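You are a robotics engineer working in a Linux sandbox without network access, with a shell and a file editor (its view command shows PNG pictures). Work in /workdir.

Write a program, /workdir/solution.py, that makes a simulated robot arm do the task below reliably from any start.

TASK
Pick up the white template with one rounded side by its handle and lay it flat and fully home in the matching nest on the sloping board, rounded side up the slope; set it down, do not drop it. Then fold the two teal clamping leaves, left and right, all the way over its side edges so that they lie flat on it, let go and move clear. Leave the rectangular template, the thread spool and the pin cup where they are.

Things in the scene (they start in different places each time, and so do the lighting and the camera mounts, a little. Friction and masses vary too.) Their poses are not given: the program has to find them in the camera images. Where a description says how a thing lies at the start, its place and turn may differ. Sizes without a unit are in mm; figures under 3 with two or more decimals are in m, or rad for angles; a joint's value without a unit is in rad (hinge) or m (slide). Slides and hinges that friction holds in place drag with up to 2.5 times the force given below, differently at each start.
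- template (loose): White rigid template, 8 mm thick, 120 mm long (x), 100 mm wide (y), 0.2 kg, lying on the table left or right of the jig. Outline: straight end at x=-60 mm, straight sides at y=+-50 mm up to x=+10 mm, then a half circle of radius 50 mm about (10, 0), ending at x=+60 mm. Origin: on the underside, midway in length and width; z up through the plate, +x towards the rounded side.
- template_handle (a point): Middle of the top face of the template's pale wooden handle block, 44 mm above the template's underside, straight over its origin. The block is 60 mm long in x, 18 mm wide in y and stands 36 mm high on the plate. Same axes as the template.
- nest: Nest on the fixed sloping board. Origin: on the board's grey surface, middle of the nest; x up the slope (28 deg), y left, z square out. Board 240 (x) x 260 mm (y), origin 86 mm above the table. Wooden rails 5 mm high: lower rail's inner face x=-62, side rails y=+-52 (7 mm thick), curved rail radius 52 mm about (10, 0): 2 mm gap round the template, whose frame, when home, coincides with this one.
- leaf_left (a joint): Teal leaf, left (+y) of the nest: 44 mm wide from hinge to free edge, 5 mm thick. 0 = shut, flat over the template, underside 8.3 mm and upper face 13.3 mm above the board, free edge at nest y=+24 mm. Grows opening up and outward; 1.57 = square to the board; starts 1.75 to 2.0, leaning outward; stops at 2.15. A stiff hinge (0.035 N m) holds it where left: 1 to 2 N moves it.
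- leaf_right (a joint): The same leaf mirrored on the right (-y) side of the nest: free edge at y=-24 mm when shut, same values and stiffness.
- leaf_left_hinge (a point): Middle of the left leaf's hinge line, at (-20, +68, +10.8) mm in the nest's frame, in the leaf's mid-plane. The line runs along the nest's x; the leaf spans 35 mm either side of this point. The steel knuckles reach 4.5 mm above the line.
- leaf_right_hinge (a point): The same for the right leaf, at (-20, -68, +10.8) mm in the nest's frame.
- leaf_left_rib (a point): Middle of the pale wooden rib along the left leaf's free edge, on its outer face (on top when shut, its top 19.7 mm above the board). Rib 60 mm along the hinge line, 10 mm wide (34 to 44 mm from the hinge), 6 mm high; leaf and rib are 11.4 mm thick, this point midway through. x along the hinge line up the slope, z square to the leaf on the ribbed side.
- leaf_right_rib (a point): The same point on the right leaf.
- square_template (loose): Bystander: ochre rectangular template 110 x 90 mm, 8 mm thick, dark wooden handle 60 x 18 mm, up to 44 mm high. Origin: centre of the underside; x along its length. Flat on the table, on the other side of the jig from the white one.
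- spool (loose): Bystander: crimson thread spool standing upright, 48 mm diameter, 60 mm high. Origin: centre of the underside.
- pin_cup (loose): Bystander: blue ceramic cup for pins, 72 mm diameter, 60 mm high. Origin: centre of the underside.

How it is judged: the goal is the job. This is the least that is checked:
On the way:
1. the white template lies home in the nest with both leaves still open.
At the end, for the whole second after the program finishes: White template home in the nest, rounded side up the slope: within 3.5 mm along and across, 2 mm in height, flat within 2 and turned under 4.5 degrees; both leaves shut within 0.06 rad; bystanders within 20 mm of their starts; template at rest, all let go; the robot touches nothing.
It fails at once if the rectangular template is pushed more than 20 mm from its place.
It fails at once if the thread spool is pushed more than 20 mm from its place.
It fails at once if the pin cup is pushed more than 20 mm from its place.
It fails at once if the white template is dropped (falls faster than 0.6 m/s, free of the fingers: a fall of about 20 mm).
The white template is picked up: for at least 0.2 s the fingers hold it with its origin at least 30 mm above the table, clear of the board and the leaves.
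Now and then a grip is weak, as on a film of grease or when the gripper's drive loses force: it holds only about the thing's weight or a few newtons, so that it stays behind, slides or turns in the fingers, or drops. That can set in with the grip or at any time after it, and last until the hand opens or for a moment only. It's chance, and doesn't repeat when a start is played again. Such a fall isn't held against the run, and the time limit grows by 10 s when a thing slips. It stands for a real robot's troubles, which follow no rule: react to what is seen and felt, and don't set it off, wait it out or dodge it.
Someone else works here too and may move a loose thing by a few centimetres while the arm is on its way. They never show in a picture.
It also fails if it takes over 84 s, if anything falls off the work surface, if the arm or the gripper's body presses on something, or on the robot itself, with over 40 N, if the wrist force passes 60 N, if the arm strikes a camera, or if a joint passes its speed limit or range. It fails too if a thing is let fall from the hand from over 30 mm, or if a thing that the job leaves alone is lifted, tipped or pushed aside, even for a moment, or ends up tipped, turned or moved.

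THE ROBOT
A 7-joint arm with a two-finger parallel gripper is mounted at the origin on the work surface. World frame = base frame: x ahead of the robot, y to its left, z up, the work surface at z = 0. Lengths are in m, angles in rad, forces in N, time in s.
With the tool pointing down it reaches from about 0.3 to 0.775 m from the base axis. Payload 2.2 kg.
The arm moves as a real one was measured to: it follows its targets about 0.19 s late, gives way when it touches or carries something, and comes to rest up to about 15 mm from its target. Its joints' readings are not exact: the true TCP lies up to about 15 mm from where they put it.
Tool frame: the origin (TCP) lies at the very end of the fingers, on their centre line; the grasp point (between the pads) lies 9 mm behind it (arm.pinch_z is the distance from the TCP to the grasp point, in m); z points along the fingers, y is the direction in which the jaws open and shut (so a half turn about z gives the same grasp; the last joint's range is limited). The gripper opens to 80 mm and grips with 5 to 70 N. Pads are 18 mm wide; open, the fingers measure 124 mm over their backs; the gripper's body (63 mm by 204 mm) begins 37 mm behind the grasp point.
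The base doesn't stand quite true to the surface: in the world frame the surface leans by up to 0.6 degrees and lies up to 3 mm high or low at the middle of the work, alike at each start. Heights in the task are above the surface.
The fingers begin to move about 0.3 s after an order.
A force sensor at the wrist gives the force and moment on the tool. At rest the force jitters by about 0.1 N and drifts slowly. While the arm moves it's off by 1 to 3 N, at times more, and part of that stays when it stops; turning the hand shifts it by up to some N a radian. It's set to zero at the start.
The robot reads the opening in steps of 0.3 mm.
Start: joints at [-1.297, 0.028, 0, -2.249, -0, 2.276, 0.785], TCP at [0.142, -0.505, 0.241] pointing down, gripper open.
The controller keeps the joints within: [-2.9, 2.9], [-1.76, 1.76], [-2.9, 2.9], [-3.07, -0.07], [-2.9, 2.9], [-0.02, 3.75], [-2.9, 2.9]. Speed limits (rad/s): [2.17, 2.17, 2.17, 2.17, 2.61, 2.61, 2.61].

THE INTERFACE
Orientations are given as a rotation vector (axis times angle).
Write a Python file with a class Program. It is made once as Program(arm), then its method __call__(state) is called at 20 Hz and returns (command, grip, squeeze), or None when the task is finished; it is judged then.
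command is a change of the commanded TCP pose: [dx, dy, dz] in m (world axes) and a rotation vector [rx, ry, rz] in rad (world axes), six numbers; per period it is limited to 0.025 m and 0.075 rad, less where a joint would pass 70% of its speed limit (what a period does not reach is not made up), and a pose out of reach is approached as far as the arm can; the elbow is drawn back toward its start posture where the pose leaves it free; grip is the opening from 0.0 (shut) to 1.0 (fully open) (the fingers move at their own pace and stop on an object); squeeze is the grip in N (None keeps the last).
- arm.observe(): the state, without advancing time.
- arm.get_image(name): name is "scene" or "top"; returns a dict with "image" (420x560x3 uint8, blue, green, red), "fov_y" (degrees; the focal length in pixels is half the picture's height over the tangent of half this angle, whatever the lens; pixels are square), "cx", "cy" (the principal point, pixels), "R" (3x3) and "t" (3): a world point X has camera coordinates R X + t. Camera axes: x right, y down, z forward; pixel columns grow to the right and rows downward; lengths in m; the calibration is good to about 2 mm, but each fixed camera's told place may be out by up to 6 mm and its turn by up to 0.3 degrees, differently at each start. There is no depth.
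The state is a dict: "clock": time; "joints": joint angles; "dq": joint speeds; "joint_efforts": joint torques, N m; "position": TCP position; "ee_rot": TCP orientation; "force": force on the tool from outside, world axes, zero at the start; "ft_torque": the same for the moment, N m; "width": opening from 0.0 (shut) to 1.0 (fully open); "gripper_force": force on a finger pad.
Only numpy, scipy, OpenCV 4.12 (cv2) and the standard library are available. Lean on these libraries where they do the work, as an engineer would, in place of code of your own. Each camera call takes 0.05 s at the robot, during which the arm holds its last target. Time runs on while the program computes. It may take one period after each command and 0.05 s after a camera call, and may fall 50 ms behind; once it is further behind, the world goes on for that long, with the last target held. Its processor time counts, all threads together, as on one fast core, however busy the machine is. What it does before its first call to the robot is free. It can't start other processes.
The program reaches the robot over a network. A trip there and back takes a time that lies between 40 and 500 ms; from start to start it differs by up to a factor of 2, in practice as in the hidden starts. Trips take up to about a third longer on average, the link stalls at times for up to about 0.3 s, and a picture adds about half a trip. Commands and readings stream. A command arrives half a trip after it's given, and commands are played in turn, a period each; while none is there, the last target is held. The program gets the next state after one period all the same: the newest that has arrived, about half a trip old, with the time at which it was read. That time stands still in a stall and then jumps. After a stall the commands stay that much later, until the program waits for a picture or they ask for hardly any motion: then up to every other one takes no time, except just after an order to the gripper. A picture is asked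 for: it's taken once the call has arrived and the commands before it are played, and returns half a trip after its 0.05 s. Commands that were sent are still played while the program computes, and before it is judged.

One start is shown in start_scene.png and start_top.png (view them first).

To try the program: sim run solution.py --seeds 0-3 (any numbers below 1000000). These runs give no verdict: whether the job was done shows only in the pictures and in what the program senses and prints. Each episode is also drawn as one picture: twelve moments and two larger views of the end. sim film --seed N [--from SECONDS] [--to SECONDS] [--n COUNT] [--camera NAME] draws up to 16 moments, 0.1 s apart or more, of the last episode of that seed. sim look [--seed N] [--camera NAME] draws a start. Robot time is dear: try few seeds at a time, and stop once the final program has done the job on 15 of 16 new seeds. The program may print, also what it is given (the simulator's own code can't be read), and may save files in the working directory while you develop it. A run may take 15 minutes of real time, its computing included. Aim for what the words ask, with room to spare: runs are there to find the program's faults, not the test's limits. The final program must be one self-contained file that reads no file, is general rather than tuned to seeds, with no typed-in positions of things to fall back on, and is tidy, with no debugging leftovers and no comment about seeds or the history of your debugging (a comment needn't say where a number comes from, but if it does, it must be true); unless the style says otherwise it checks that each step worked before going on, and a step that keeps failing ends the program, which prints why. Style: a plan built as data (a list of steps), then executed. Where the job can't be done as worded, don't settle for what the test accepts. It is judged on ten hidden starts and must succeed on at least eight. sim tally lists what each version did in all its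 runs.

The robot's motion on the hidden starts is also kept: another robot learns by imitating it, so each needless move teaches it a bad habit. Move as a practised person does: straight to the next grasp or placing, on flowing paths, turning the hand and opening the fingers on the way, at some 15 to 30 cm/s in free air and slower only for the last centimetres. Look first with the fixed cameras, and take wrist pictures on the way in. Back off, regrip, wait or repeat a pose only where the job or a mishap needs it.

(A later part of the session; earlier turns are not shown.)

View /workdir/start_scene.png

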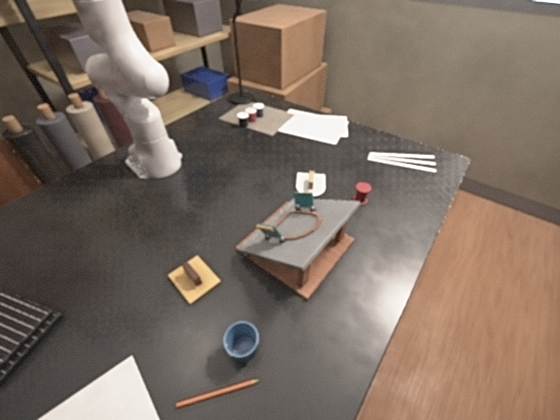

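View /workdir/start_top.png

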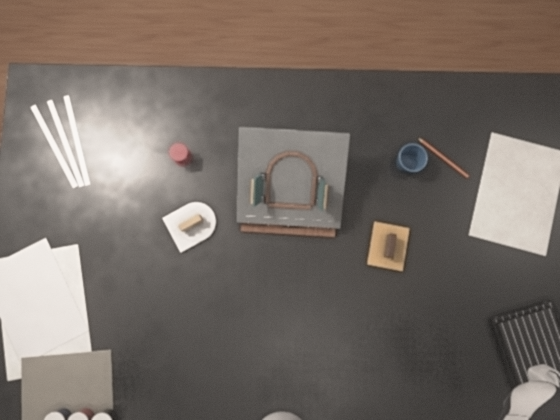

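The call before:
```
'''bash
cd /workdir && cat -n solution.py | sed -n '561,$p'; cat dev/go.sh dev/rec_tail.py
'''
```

```text
   561	    USUAL_TRIM = np.r_[[6 * MM] * 3, [1 * DEG] * 3]
   562	
   563	    def __init__(self, state):
   564	        self.wanted = self.sent = tool_pose(state)
   565	        self.past = deque([self.wanted] * self.LAG[1], maxlen=self.LAG[1])
   566	        self.drag = np.zeros(7)
   567	        self.load = self.borne = 0.
   568	        self.lead, self.trim, self.direct, self.error = np.zeros((4, 6))
   569	        self.J = kinematics(state["joints"])[1]
   570	        self.free = np.eye(6)
   571	
   572	    def caught_up(self, periods):
   573	        """The arm has had so many periods without a new command."""
   574	        self.past.extend([self.wanted] * periods)
   575	
   576	    def rest_at(self, T):
   577	        self.wanted = T
   578	        self.caught_up(self.LAG[1])
   579	
   580	    def update_lead(self, state, step):
   581	        J, elbow = self.J, np.linalg.svd(kinematics(state["joints"])[1])[2][-1]
   582	        turned = joint_step(J, step) + elbow * (elbow @ state["dq"]) * PERIOD
   583	        self.drag = np.clip(self.drag + turned / self.REVERSAL, -1, 1)
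   584	        self.borne += .3 * (self.load - self.borne)
   585	        K = J.T @ (self.TOOL_STIFFNESS[:, None] * J) + self.JOINT_STIFFNESS * np.eye(7)
   586	        self.lead += .6 * (J @ np.linalg.solve(K, self.FRICTION * self.drag + self.borne * J[2]) - self.lead)
   587	
   588	    def update_trim(self, measured):
   589	        # The lag is not known exactly, so the reading is compared with the nearest of the poses then wanted.
   590	        due = np.array(self.past)[:self.LAG[1] - self.LAG[0] + 1]
   591	        a, ab = due[0, :3, 3], due[-1, :3, 3] - due[0, :3, 3]
   592	        k = (len(due) - 1) * np.clip(((measured[:3, 3] - a) @ ab + .5e-8) / (ab @ ab + 1e-8), 0, 1)
   593	        i = min(int(k), len(due) - 2)
   594	        self.error = difference(measured, due[i] + (k - i) * (due[i + 1] - due[i]))
   595	        speed = norm(ab) / (len(due) - 1) / PERIOD
   596	        error = self.free @ self.error / (1 + (speed / GENTLE) ** 2)
   597	        stale = np.clip(self.trim, -self.USUAL_TRIM, self.USUAL_TRIM) * speed / FAST
   598	        self.trim = np.clip(self.trim + PERIOD * (self.GAIN * error - stale), -6 * self.USUAL_TRIM, 6 * self.USUAL_TRIM)
   599	        self.direct += .5 * (self.DIRECT * error - self.direct)
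   600	
   601	    def command(self, state):
   602	        """The next command, kept within the arm's limits, as what it cannot follow would be lost."""
   603	        self.J = kinematics(joints_for(self.sent, state["joints"]))[1]
   604	        self.update_lead(state, difference(self.past[-1], self.wanted))
   605	        self.update_trim(tool_pose(state))
   606	        self.past.append(self.wanted)
   607	        d = difference(self.sent, displaced(self.wanted, self.lead + self.trim + self.direct))
   608	        d /= max(1, norm(d[:3]) / .022, norm(d[3:]) / .065, abs(joint_step(self.J, d)).max() / (1.3 * JOINT_RATE * PERIOD))
   609	        self.sent = displaced(self.sent, d)
   610	        return d
   611	
   612	
   613	def tool_pose(state):
   614	    return pose(state["position"], rot(state["ee_rot"]))
   615	
   616	
   617	# ---------------------------------------------------------------- the job
   618	
   619	class Mishap(Exception):
   620	    """A step did not work; the plan goes on at the step named resume, or ends if there is none."""
   621	
   622	    def __init__(self, why, resume=None):
   623	        super().__init__(why)
   624	        self.resume = resume
   625	
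   626	
   627	class Job:
   628	    """What is known of the scene, and the steps. A step is a generator that yields once per period."""
   629	    HOVER = 55              # mm back from the grasp
   630	    OVER_NEST = 26          # mm above the nest, for measuring the template in the hand
   631	    OVER_LEAVES = 82        # mm above the board
   632	    SHUT = .12              # rad: the least that the cameras can tell from a shut leaf
   633	    TIP_UP = 4.5 * DEG      # by which the round end is raised until the straight edge is against its rail
   634	    EDGE_AIM = 4            # mm up the slope from home, where the straight edge comes down
   635	    SIDE_AIMS = (0, 0, 1.5, -1.5)       # mm across, try by try
   636	
   637	    def __init__(self, arm):
   638	        self.arm = arm
   639	        self.state = arm.observe()
   640	        self.start, self.posture = self.tool, self.state["joints"]
   641	        self.servo = Servo(self.state)
   642	        self.opening, self.squeeze = FULL_OPENING, SQUEEZE
   643	        self.corrections = [np.zeros(6)] * len(CAMERAS)
   644	        self.nest = self.template = self.grasp = self.gripped = self.hold = None
   645	        self.eyes, self.bystanders = [], []
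   646	        self.leaves = {LEFT: 1.87, RIGHT: 1.87}
   647	        self.facing = TOOL_DOWN
   648	        self.tip_offset = np.zeros(3)
   649	        self.misses = 0
   650	
   651	    # ---- senses
   652	
   653	    @property
   654	    def tool(self):
   655	        return tool_pose(self.state)
   656	
   657	    @property
   658	    def width(self):
   659	        return self.state["width"] * FULL_OPENING
   660	
   661	    @property
   662	    def grasp_turn(self):
   663	        """By how many degrees the chosen grasp is turned from square to the handle."""
   664	        return round(rotvec(self.grasp[:3, :3] @ self.facing.T)[2] / DEG)
   665	
   666	    def look(self):
   667	        """Both pictures, each with the tool's pose at the time; the top one last, when the arm is stillest."""
   668	        before, views = self.state["clock"], []
   669	        for name, correction in reversed(list(zip(CAMERAS, self.corrections))):
   670	            views.insert(0, View(self.arm.get_image(name), correction))
   671	            self.state = self.arm.observe()
   672	            views[0].tool = kinematics(self.state["joints"] - EXPOSURE_AGE * self.state["dq"])[0]
   673	        self.servo.caught_up(int((self.state["clock"] - before) / PERIOD))
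   674	        return views
   675	
   676	    def jig_boxes(self, pad=0):
   677	        return ([box((-120, -130, -14), (120, 130, -1), self.nest)]
   678	                + [leaf_box(self.nest, side, angle, pad) for side, angle in self.leaves.items()])
   679	
   680	    def blockers(self):
   681	        fingers = self.width / MM / 2 + 22
   682	        return (self.jig_boxes(5) + self.bystanders + arm_boxes(self.tool, self.state["joints"])
   683	                + [box((-13, side * (fingers - 24), -46), (13, side * fingers, 5), self.tool) for side in (1, -1)])
   684	
   685	    def measure_held(self):
   686	        """Update the tool's pose in the template's frame; returns the template's offset from home."""
   687	        views = self.look()
   688	        self.check_grip()
   689	        for view in views:
   690	            view.pose = self.tool @ inv(view.tool) @ view.pose
   691	        found, swung = find_held(views, self.tool @ inv(self.gripped), self.blockers())
   692	        if found.share < .5:
   693	            raise Mishap("the template cannot be made out in the fingers", "put down")
   694	        self.template = found.pose
   695	        self.hold = inv(found.pose) @ self.tool
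   696	        if swung:
   697	            self.gripped = self.hold
   698	        return twist(self.nest, found.pose)
   699	
   700	    def check_grip(self):
   701	        if self.width < HANDLE_WIDTH - 5 * MM:
   702	            raise Mishap("the template slipped out of the fingers", "recover")
   703	
   704	    @staticmethod
   705	    def is_home(offset):
   706	        """Between the rails. The cameras tell best across the nest, and the height counts most near a side rail."""
   707	        x, y, z = offset[:3] / MM
   708	        rise = z + 50 * norm(offset[3:5])
   709	        return -5.5 < x < 2.8 and abs(y) < 2.8 and rise < (6.5 if abs(y) < 1.7 else 4.5) and abs(offset[5]) < 4.5 * DEG
   710	
   711	    # ---- moves
   712	
   713	    def wait(self, seconds, until=lambda: False):
   714	        for _ in range(round(seconds / PERIOD)):
   715	            if until():
   716	                return True
   717	            yield
   718	        return False
   719	
   720	    def glide(self, legs, rounding=.5, until=lambda: False, pace=lambda: 1., limit=18.):
   721	        """Follow a path; returns True if until() cut it short. A force past the limit is a collision."""
   722	        path = [self.servo.wanted] + timed_path(self.servo.wanted, legs, rounding)
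   723	        calm, at, rate = self.state["force"], 0., 1.
   724	        while at < len(path) - 1:
   725	            if until():
   726	                return True
   727	            if min(norm(self.state["force"] - calm), norm(self.state["force"])) > limit:
   728	                self.servo.rest_at(self.tool)
   729	                raise Mishap("the hand ran into something", "recover")
   730	            i = int(at)
   731	            fastest = abs(joint_step(self.servo.J, difference(path[i], path[i + 1]))).max() / PERIOD
   732	            rate += .5 * (min(pace(), JOINT_RATE / (fastest + 1e-9)) - rate)
   733	            at = min(at + rate, len(path) - 1)
   734	            i = min(int(at), len(path) - 2)
   735	            self.servo.wanted = displaced(path[i], (at - i) * difference(path[i], path[i + 1]))
   736	            yield
   737	        return False
   738	
   739	    def trim_only(self, *axes):
   740	        """Keep the servo from fighting a contact: it trims along the given world directions only."""
   741	        self.servo.free = np.zeros((6, 6))
   742	        for axis in axes:
   743	            self.servo.free[:3, :3] += np.outer(axis, axis)
   744	
   745	    def trim_all(self):
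   746	        self.servo.free = np.eye(6)
   747	
   748	    def route(self, a, b, body, margin=30 * MM):
   749	        """Legs from a to b, raised where the body (points in the tool's frame) would come near anything."""
   750	        obstacles = self.jig_boxes() + self.bystanders
   751	        turn = np.r_[np.zeros(5), wrist_turn(b) + azimuth(b) - wrist_turn(a) - azimuth(a)]
   752	        for rise in np.arange(0, .16, .015):
   753	            first, last = at_height(a, a[2, 3] + rise), at_height(b, max(b[2, 3], min(a[2, 3], b[2, 3]) + rise))
   754	            mid = displaced(displaced(first, difference(first, displaced(last, -turn)) / 2), turn / 2)
   755	            mid[:2, 3] *= max(1, .38 / norm(mid[:2, 3]))
   756	            legs = [(first, BRISK), (mid, FAST), (last, FAST)]
   757	            path = np.array(timed_path(first, legs, 0)[::2])
   758	            if clearance(apply_all(path, body), obstacles).min() > margin:
   759	                break
   760	        return legs
   761	
   762	    def choose_grasp(self):
   763	        """The tool's pose in the template's frame: square over the handle unless something is in the way.
   764	
   765	        A hand that is turned or set off to one side draws the template into line as it closes.
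   766	        """
   767	        T = self.template
   768	        self.facing = TOOL_DOWN if abs(wrist_turn(T)) < 157 * DEG else TOOL_DOWN @ rot((0, 0, np.pi))
   769	        obstacles = self.jig_boxes() + self.bystanders
   770	        if not on_table(T):
   771	            return pose((0, 0, 25 * MM), self.facing)
   772	        z = 25 - .7 * T[2, 3] / MM      # the table's height is known better than the cameras see it
   773	        options = np.array(list(product(range(-16, 17, 8), (z, z + 4), range(-30, 31, 10))))
   774	        grasps = np.array([pose(R=rot((0, 0, turn * DEG))) @ shift(0, y, z) @ pose(R=self.facing) for y, z, turn in options])
   775	        room = clearance(apply_all(T @ grasps, HAND), obstacles) / MM
   776	        cost = abs(options - (0, z, 0)) @ (.15, .5, .25) + np.maximum(20 - room, 0)
   777	        return grasps[cost.argmin()]
   778	
   779	    def rim_in_sight(self, blockers):
   780	        """The largest share of the template's rim that one camera can see."""
   781	        rim = apply(self.template, PLATE[0][::2])
   782	        return max(1 - hidden(rim, eye, blockers).mean() for eye in self.eyes)
   783	
   784	    def viewpoint(self, hover):
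   785	        """The hover pose, drawn back toward the robot as far as is needed for a camera to see the template."""
   786	        for back in range(0, 121, 30):
   787	            T = shift(x=-back) @ hover
   788	            joints = self.posture + (azimuth(T) - azimuth(self.start)) * np.eye(7)[0]
   789	            if self.rim_in_sight(self.jig_boxes(5) + arm_boxes(T, joints_for(T, joints, 10))) > .45:
   790	                return T
   791	        return hover
   792	
   793	    def over_nest(self, x=0, y=0, z=0, lean=0.):
   794	        """The tool's pose that puts the held template so many mm from home, leaning less than the board."""
   795	        return self.nest @ shift(x, y, z) @ pose(R=rot((0, lean, 0))) @ self.hold
   796	
   797	    def edge_at(self, x, y, z):
   798	        """The tool's pose that puts the held template's straight edge so many mm from home, the round end raised."""
   799	        return self.nest @ shift(x - 60, y, z) @ pose(R=rot((0, -self.TIP_UP, 0))) @ shift(x=60) @ self.hold
   800	
   801	    def tip_at(self, x, y, z):
   802	        """The tool's pose that puts the fingertips at a point of the nest's frame, in mm.
   803	
   804	        The hand swings with the base, which keeps the joints slow.
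   805	        """
   806	        T = self.nest @ pose(np.array([x, y, z]) * MM - self.tip_offset, rot((0, UPRIGHT, 0)) @ self.facing)
   807	        return displaced(T, np.r_[np.zeros(5), azimuth(T) - azimuth(self.nest)])
   808	
   809	    def tip(self, T):
   810	        """Where a tool pose puts the fingertips, in mm in the nest's frame."""
   811	        return (apply(inv(self.nest), T[:3, 3]) + self.tip_offset) / MM
   812	
   813	    def set_down(self, T):
   814	        """Lower the held template to where the tool is at T, or until it touches, and let go."""
   815	        calm, up = self.state["force"], -T[:3, 2]
   816	        high = (self.servo.wanted[:3, 3] - T[:3, 3]) @ up > 12 * MM
   817	        legs = ([(T @ shift(z=-12), GENTLE)] if high else []) + [(T @ shift(z=4), CREEP)]
   818	        yield from self.glide(legs, .4, lambda: (self.state["force"] - calm) @ up > 5)
   819	        yield from self.wait(.3, lambda: (self.state["force"] - calm) @ up > 5)
   820	        yield from self.let_go()
   821	
   822	    def let_go(self):
   823	        self.trim_only()
   824	        self.servo.rest_at(self.tool)
   825	        self.servo.load = 0
   826	        self.opening, self.squeeze = 42 * MM, SQUEEZE
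   827	        if not (yield from self.wait(2, lambda: self.width > HANDLE_WIDTH + 3 * MM)):
   828	            raise Mishap("the fingers do not open")
   829	
   830	    # ---- steps
   831	
   832	    def survey(self):
   833	        views = self.look()
< truncated lines 274-341 >
...lean=UPRIGHT), body, 17 * MM)
   902	            legs += [(self.over_nest(z=self.OVER_LEAVES - 20, lean=UPRIGHT / 3), BRISK)]
   903	        elif twist(self.nest, self.template)[2] < 15 * MM:
   904	            legs = [(here @ shift(z=-15), GENTLE)]
   905	
   906	        def weakened():
   907	            self.check_grip()
   908	            return self.state["gripper_force"] < SQUEEZE / 3 and norm(twist(here, self.servo.wanted)[:2]) < 40 * MM
   909	
   910	        if (yield from self.glide(legs + [(self.edge_at(self.EDGE_AIM, 0, self.OVER_NEST), GENTLE)], .6, weakened)):
   911	            yield from self.set_down(here)
   912	            raise Mishap("the grip lost its force", "recover")
   913	
   914	    def land(self):
   915	        """Measure the template against the nest and lower its straight edge between the side rails."""
   916	        yield from self.wait(.15, self.check_grip)
   917	        self.measure_held()
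   918	        along, across, up = self.nest[:3, :3].T
   919	        swing = rotvec(self.facing.T @ self.hold[:3, :3])
   920	        swung = norm(swing) > SWUNG
   921	        if swung:   # It has turned about the pads: a light grip lets the board turn it back.
   922	            self.hold = self.gripped = self.hold @ shift(z=-9) @ pose(R=rot(-swing)) @ shift(z=9)
   923	        calm = self.state["force"]
   924	
   925	        def height():
   926	            return (self.servo.wanted[:3, 3] - self.edge_at(0, 0, 0)[:3, 3]) @ up / MM
   927	
   928	        def bears():
   929	            self.check_grip()
   930	            push = (self.state["force"] - calm) @ up
   931	            if swung and push > 1.5:
   932	                self.squeeze = LIGHT_SQUEEZE
   933	            if height() < 0:
   934	                self.trim_only(across)
   935	            return push > (6 if swung else 2.5)
   936	
   937	        def pace():
   938	            astray = abs(self.servo.error[:3] @ across) / MM
   939	            return np.clip(2 - 1.4 * astray, .15, 1) if 7 < height() < 15 else 1
   940	
   941	        x, y = self.EDGE_AIM, self.SIDE_AIMS[self.misses % len(self.SIDE_AIMS)]
   942	        self.trim_all()
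   943	        legs = [(self.edge_at(x, y, max(height() - 6, 16)), 2 * CREEP), (self.edge_at(x, y, -14), CREEP)]
   944	        yield from self.glide(legs, .3, bears, pace)
   945	        self.trim_only()
   946	        self.servo.rest_at(self.tool)
   947	
   948	    def seat(self):
   949	        """Draw the straight edge down against the lower rail, lay the template flat and see that it is home."""
   950	        x, y, z = apply(inv(self.nest) @ self.servo.wanted @ inv(self.hold), (-60 * MM, 0, 0)) / MM
   951	        legs = [(self.edge_at(x + 60 - 11, y, z), 1.3 * CREEP), (self.over_nest(x + 60 - 13, y, z - 2), CREEP / 2)]
   952	        yield from self.glide(legs, .3, self.check_grip, limit=30)
   953	        yield from self.wait(.1)
   954	        offset = self.measure_held()
   955	        self.servo.rest_at(self.tool)
   956	        if self.is_home(offset):
   957	            self.tip_offset = np.array([0, -self.hold[1, 3], 0])
   958	            return
   959	        self.misses += 1
   960	        self.squeeze = SQUEEZE
   961	        self.trim_all()
   962	        yield from self.glide([(self.edge_at(offset[0] / MM + 2, offset[1] / MM, 14), GENTLE / 2),
   963	                               (self.edge_at(self.EDGE_AIM, 0, 22), GENTLE / 2)], .3, self.check_grip, limit=30)
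   964	        raise Mishap("the template is not in the nest but %.1f, %.1f, %.1f mm off" % tuple(offset[:3] / MM),
   965	                     "land" if self.misses < 3 else "put down")
   966	
   967	    def release(self):
   968	        yield from self.let_go()
   969	        found = fit(self.look(), template_model(self.blockers()), self.nest, (5, 5, 5), (1, .7, .7), (4, 3, 2))
   970	        self.template = found.pose
   971	        if found.share < .5 or not self.is_home(twist(self.nest, found.pose)):
   972	            raise Mishap("the template did not stay home", "recover")
   973	
   974	    def lift_off(self, z):
   975	        """Legs that take the fingertips up to z mm above the board; off a leaf, outward and away from its rib."""
   976	        x, y, height = self.tip(self.servo.wanted)
   977	        y += 10 * np.sign(y) * (abs(y) > 25)
   978	        return [(self.tip_at(x, y, height + 12), GENTLE)] * int(abs(y) > 25) + [(self.tip_at(x, y, z), BRISK)]
   979	
   980	    def fold(self, side):
   981	        """With the fingers shut, go over the leaf, come down behind it and push it round its hinge."""
   982	        if self.leaves[side] < self.SHUT:
   983	            return
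   984	        x, hinge_y, hinge_z = -22, 68, 12
   985	        radius, behind = 26, 11     # where the finger's leading corner pushes, and the TCP's distance from it
   986	        self.trim_all()
   987	        legs = self.lift_off(self.OVER_LEAVES) + [(self.tip_at(x, side * 108, self.OVER_LEAVES), .8 * FAST),
   988	                                                  (self.tip_at(x, side * 124, 62), BRISK),
   989	                                                  (self.tip_at(x, side * 123, 32), .8 * BRISK)]
   990	        legs += [(self.tip_at(x, side * (hinge_y + behind - radius * np.cos(a)), hinge_z + radius * np.sin(a)), speed)
   991	                 for a, speed in zip(np.arange(90, 29, -15) * DEG, np.linspace(GENTLE, GENTLE / 2, 5))]
   992	        legs += [(self.tip_at(x, side * (hinge_y + behind - radius), z), CREEP) for z in (14, -14)]
   993	        heights, calm = deque(maxlen=4), None
   994	
   995	        def pressed():
   996	            nonlocal calm
   997	            _, y, z = self.tip(self.tool)
   998	            heights.append(z)
   999	            if z > 35:
  1000	                self.opening = 0
  1001	            if side * y > 112:
  1002	                calm = self.state["force"]
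  1003	                self.trim_only(self.nest[:3, 0])
  1004	            if calm is None or side * y > 68:
  1005	                return False
  1006	            push = (self.state["force"] - calm) @ self.nest[:3, 2]
  1007	            return push > 9 or (push > 6 and heights[0] - z < 1)
  1008	
  1009	        try:
  1010	            felt = (yield from self.glide(legs, .4, pressed)) or (yield from self.wait(.5, pressed))
  1011	        except Mishap as mishap:
  1012	            raise Mishap(str(mishap), "withdraw")
  1013	        self.servo.rest_at(self.tool)
  1014	        if not felt:
  1015	            raise Mishap("the leaf was not felt to shut", "withdraw")
  1016	        self.leaves[side] = 0
  1017	
  1018	    def withdraw(self):
  1019	        """Move clear and see that the leaves are shut on a template that is home."""
  1020	        self.trim_all()
  1021	        clear = self.tip_at(-60, np.copysign(170, self.tip(self.tool)[1]), 120)
  1022	        yield from self.glide(self.lift_off(45 if max(self.leaves.values()) == 0 else self.OVER_LEAVES) + [(clear, FAST)])
  1023	        views, arm = self.look(), arm_boxes(self.tool, self.state["joints"])
  1024	        for side in self.leaves:
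  1025	            self.leaves[side] = leaf_angle(views, self.nest, side, arm)
  1026	        for side, name in ((LEFT, "left"), (RIGHT, "right")):
  1027	            if self.leaves[side] >= self.SHUT:
  1028	                raise Mishap(f"the {name} leaf stands at {self.leaves[side]:.2f} rad", f"fold {name}")
  1029	        found = fit(views, template_model(self.blockers()), self.nest, (5, 5, 5), (.5, .5, .7), (3, 2))
  1030	        if not self.is_home(twist(self.nest, found.pose)):
  1031	            raise Mishap("the template is not home under the leaves")
  1032	
  1033	    # ---- steps after a mishap
  1034	
  1035	    def square_up(self):
  1036	        """A turned hand has drawn the handle only part of the way into line: turn the rest of the way to it."""
  1037	        skew = np.sign(self.grasp_turn) * min(abs(self.grasp_turn) * DEG, np.arctan((self.width - 17.5 * MM) / (12 * MM)))
  1038	        self.grasp = pose((0, 0, self.grasp[2, 3]), self.facing)
  1039	        self.template = displaced(self.tool, np.r_[np.zeros(5), -skew]) @ inv(self.grasp)
  1040	        yield from self.let_go()
  1041	        yield from self.glide([(self.template @ self.grasp, GENTLE)], .3)
  1042	
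  1043	    def put_down(self):
  1044	        """Leave the template on the nest, a little up the slope so that the lower rail catches it."""
  1045	        yield from self.set_down(self.over_nest(x=4))
  1046	        self.template = self.nest
  1047	
  1048	    def recover(self):
  1049	        """Let go, rise, and find the template again, drawing back further as long as the arm hides it."""
  1050	        if self.servo.load and abs(self.width - HANDLE_WIDTH) < 3 * MM:
  1051	            raise Mishap("the template is still in the hand and cannot be put down safely")
  1052	        self.trim_all()
  1053	        self.servo.load = 0
  1054	        self.opening = max(self.opening, 50 * MM)
  1055	        here = self.servo.wanted
  1056	        x, y, z = self.tip(here)
  1057	        rise = 95 - z if max(abs(x), abs(y)) < 160 else 80 - here[2, 3] / MM
  1058	        if self.width > HANDLE_WIDTH - 3 * MM:
  1059	            yield from self.wait(1, lambda: self.width > HANDLE_WIDTH + 8 * MM)
  1060	        yield from self.glide([(here @ shift(z=-max(rise, 0)), BRISK)])
  1061	        found = NOT_FOUND
  1062	        if norm(twist(self.template, here)[:2]) < 70 * MM:
  1063	            found = track_template(self.look(), self.template, self.blockers())
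  1064	        swing = rot((0, 0, azimuth(here)))
  1065	        for lookout in (pose(swing @ (.35, 0, .27), swing @ TOOL_DOWN), self.start):
  1066	            if found.share > .65 and found.matched.sum() > 30:
  1067	                break
  1068	            yield from self.glide(self.route(self.servo.wanted, lookout, np.vstack([HAND, FINGERTIPS])))
  1069	            found = find_template(self.look(), self.nest, self.blockers())
  1070	        if found.share < .5:
  1071	            raise Mishap("the template cannot be found lying handle up")
  1072	        self.template = found.pose
  1073	
  1074	
  1075	# Each step names the step that follows it if it works.
  1076	Step = namedtuple("Step", "name action then tries")
  1077	PLAN = [
  1078	    Step("survey", Job.survey, "reach", 3),
  1079	    Step("reach", Job.reach, "descend", 3),
  1080	    Step("descend", Job.descend, "grip", 3),
  1081	    Step("grip", Job.grip, "carry", 4),
  1082	    Step("carry", Job.carry, "land", 4),
  1083	    Step("land", Job.land, "seat", 4),
  1084	    Step("seat", Job.seat, "release", 7),
  1085	    Step("release", Job.release, "fold left", 3),
  1086	    Step("fold left", lambda job: job.fold(LEFT), "fold right", 3),
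  1087	    Step("fold right", lambda job: job.fold(RIGHT), "withdraw", 3),
  1088	    Step("withdraw", Job.withdraw, None, 4),
  1089	    # Reached only after a mishap.
  1090	    Step("regrip", Job.let_go, "grip", 1),
  1091	    Step("square up", Job.square_up, "grip", 1),
  1092	    Step("put down", Job.put_down, "recover", 2),
  1093	    Step("recover", Job.recover, "reach", 2),
  1094	]
  1095	
  1096	
  1097	class Program:
  1098	    def __init__(self, arm):
  1099	        self.job = Job(arm)
  1100	        self.running = self.execute()
  1101	
  1102	    def execute(self):
  1103	        steps, failures = {step.name: step for step in PLAN}, Counter()
  1104	        step = PLAN[0]
  1105	        while step:
  1106	            try:
  1107	                yield from step.action(self.job)
  1108	                step = steps.get(step.then)
  1109	            except Mishap as mishap:
  1110	                failures[step.name] += 1
  1111	                print(f"{self.job.state['clock']:.1f} s, {step.name}: {mishap}")
  1112	                if mishap.resume is None or failures[step.name] >= step.tries:
  1113	                    print(f"Giving up at '{step.name}': {mishap}")
  1114	                    return
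  1115	                step = steps[mishap.resume]
  1116	        print("Done: the template is home and both leaves are shut.")
  1117	
  1118	    def __call__(self, state):
  1119	        job = self.job
  1120	        job.state = state
  1121	        try:
  1122	            next(self.running)
  1123	        except StopIteration:
  1124	            return None
  1125	        return job.servo.command(state), job.opening / FULL_OPENING, job.squeeze
#!/bin/bash
cd /workdir; cat solution.py dev/rec_tail.py $2 > dev/rec.py; sim run dev/rec.py --seeds $1

import pickle as _pk, inspect as _in
_P=Program; _fit=fit; _FITS=[]
def fit(views,*a,**k):
    r=_fit(views,*a,**k); _FITS.append((_in.currentframe().f_back.f_code.co_name,r)); return r
class _Arm:
    def __init__(s,arm,p): s.a=arm; s.p=p
    def observe(s): return s.a.observe()
    def get_image(s,n):
        d=s.a.get_image(n); j=s.p.job
        s.p.shots.append(dict(name=n,shot=d,state=s.a.observe(),step=s.p.step(),hold=j.hold,template=j.template,leaves=dict(j.leaves))); return d
class Program(_P):
    def __init__(s,arm):
        s.shots=[]; s.log=[]; s.last=None; super().__init__(_Arm(arm,s))
    def step(s):
        f=s.running.gi_frame
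        return f.f_locals['step'].name if f is not None and f.f_locals.get('step') else 'end'
    def inject(s,r): return r
    def __call__(s,st):
        try: r=super().__call__(st)
        except Exception:
            s.dump(); raise
        j=s.job; n=s.step()
        for who,f in _FITS:
            if who not in('find_jig','leaf_angle') or f is _FITS[1][1]:
                d=twist(j.nest,f.pose) if j.nest is not None else np.zeros(6)
                w=np.r_[d[:3]*1e3,d[3:]*57.3] if norm(d[:2])<.1 else np.r_[f.pose[:3,3]*1e3,rotvec(f.pose[:3,:3])*57.3]
                print('   %.1f %s/%s %s n=%s %.2f'%(st['clock'],s.last,who,np.array2string(w,precision=1,suppress_small=True),f.matched,f.share))
        _FITS.clear(); s.last=n
        s.log.append((n,st,j.servo.wanted,j.servo.sent,j.servo.error,j.opening))
        if r is None: s.dump(); return None
        return s.inject(r)
    def dump(s):
        j=s.job; k='%04d'%(int(abs(s.shots[0]['shot']['t'][0])*1e9)%10000)
        print('id',k,'leaves',{a:round(float(b),2) for a,b in j.leaves.items()},'grasp',None if j.grasp is None else (j.grasp[:3,3]*1e3).round(),'hold',None if j.hold is None else (j.hold[:3,3]*1e3).round(1))
        N=j.nest
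        for nm in('reach','descend','grip','carry','land','seat','fold left','fold right'):
            L=[l for l in s.log if l[0]==nm]
            if L: print('   ',nm,'%.1f-%.1f'%(L[0][1]['clock'],L[-1][1]['clock']),'Fmax %.0f'%max(norm(l[1]['force']) for l in L),'dq %.2f'%max(abs(l[1]['dq']).max() for l in L),('tip %s'%j.tip(tool_pose(L[-1][1])).round(1)) if 'fold' in nm else '',end=';')
        print()
        _pk.dump(dict(log=s.log,shots=s.shots,nest=j.nest,corr=j.corrections,by=j.bystanders),open('/workdir/data/r%s.pkl'%k,'wb'))
```

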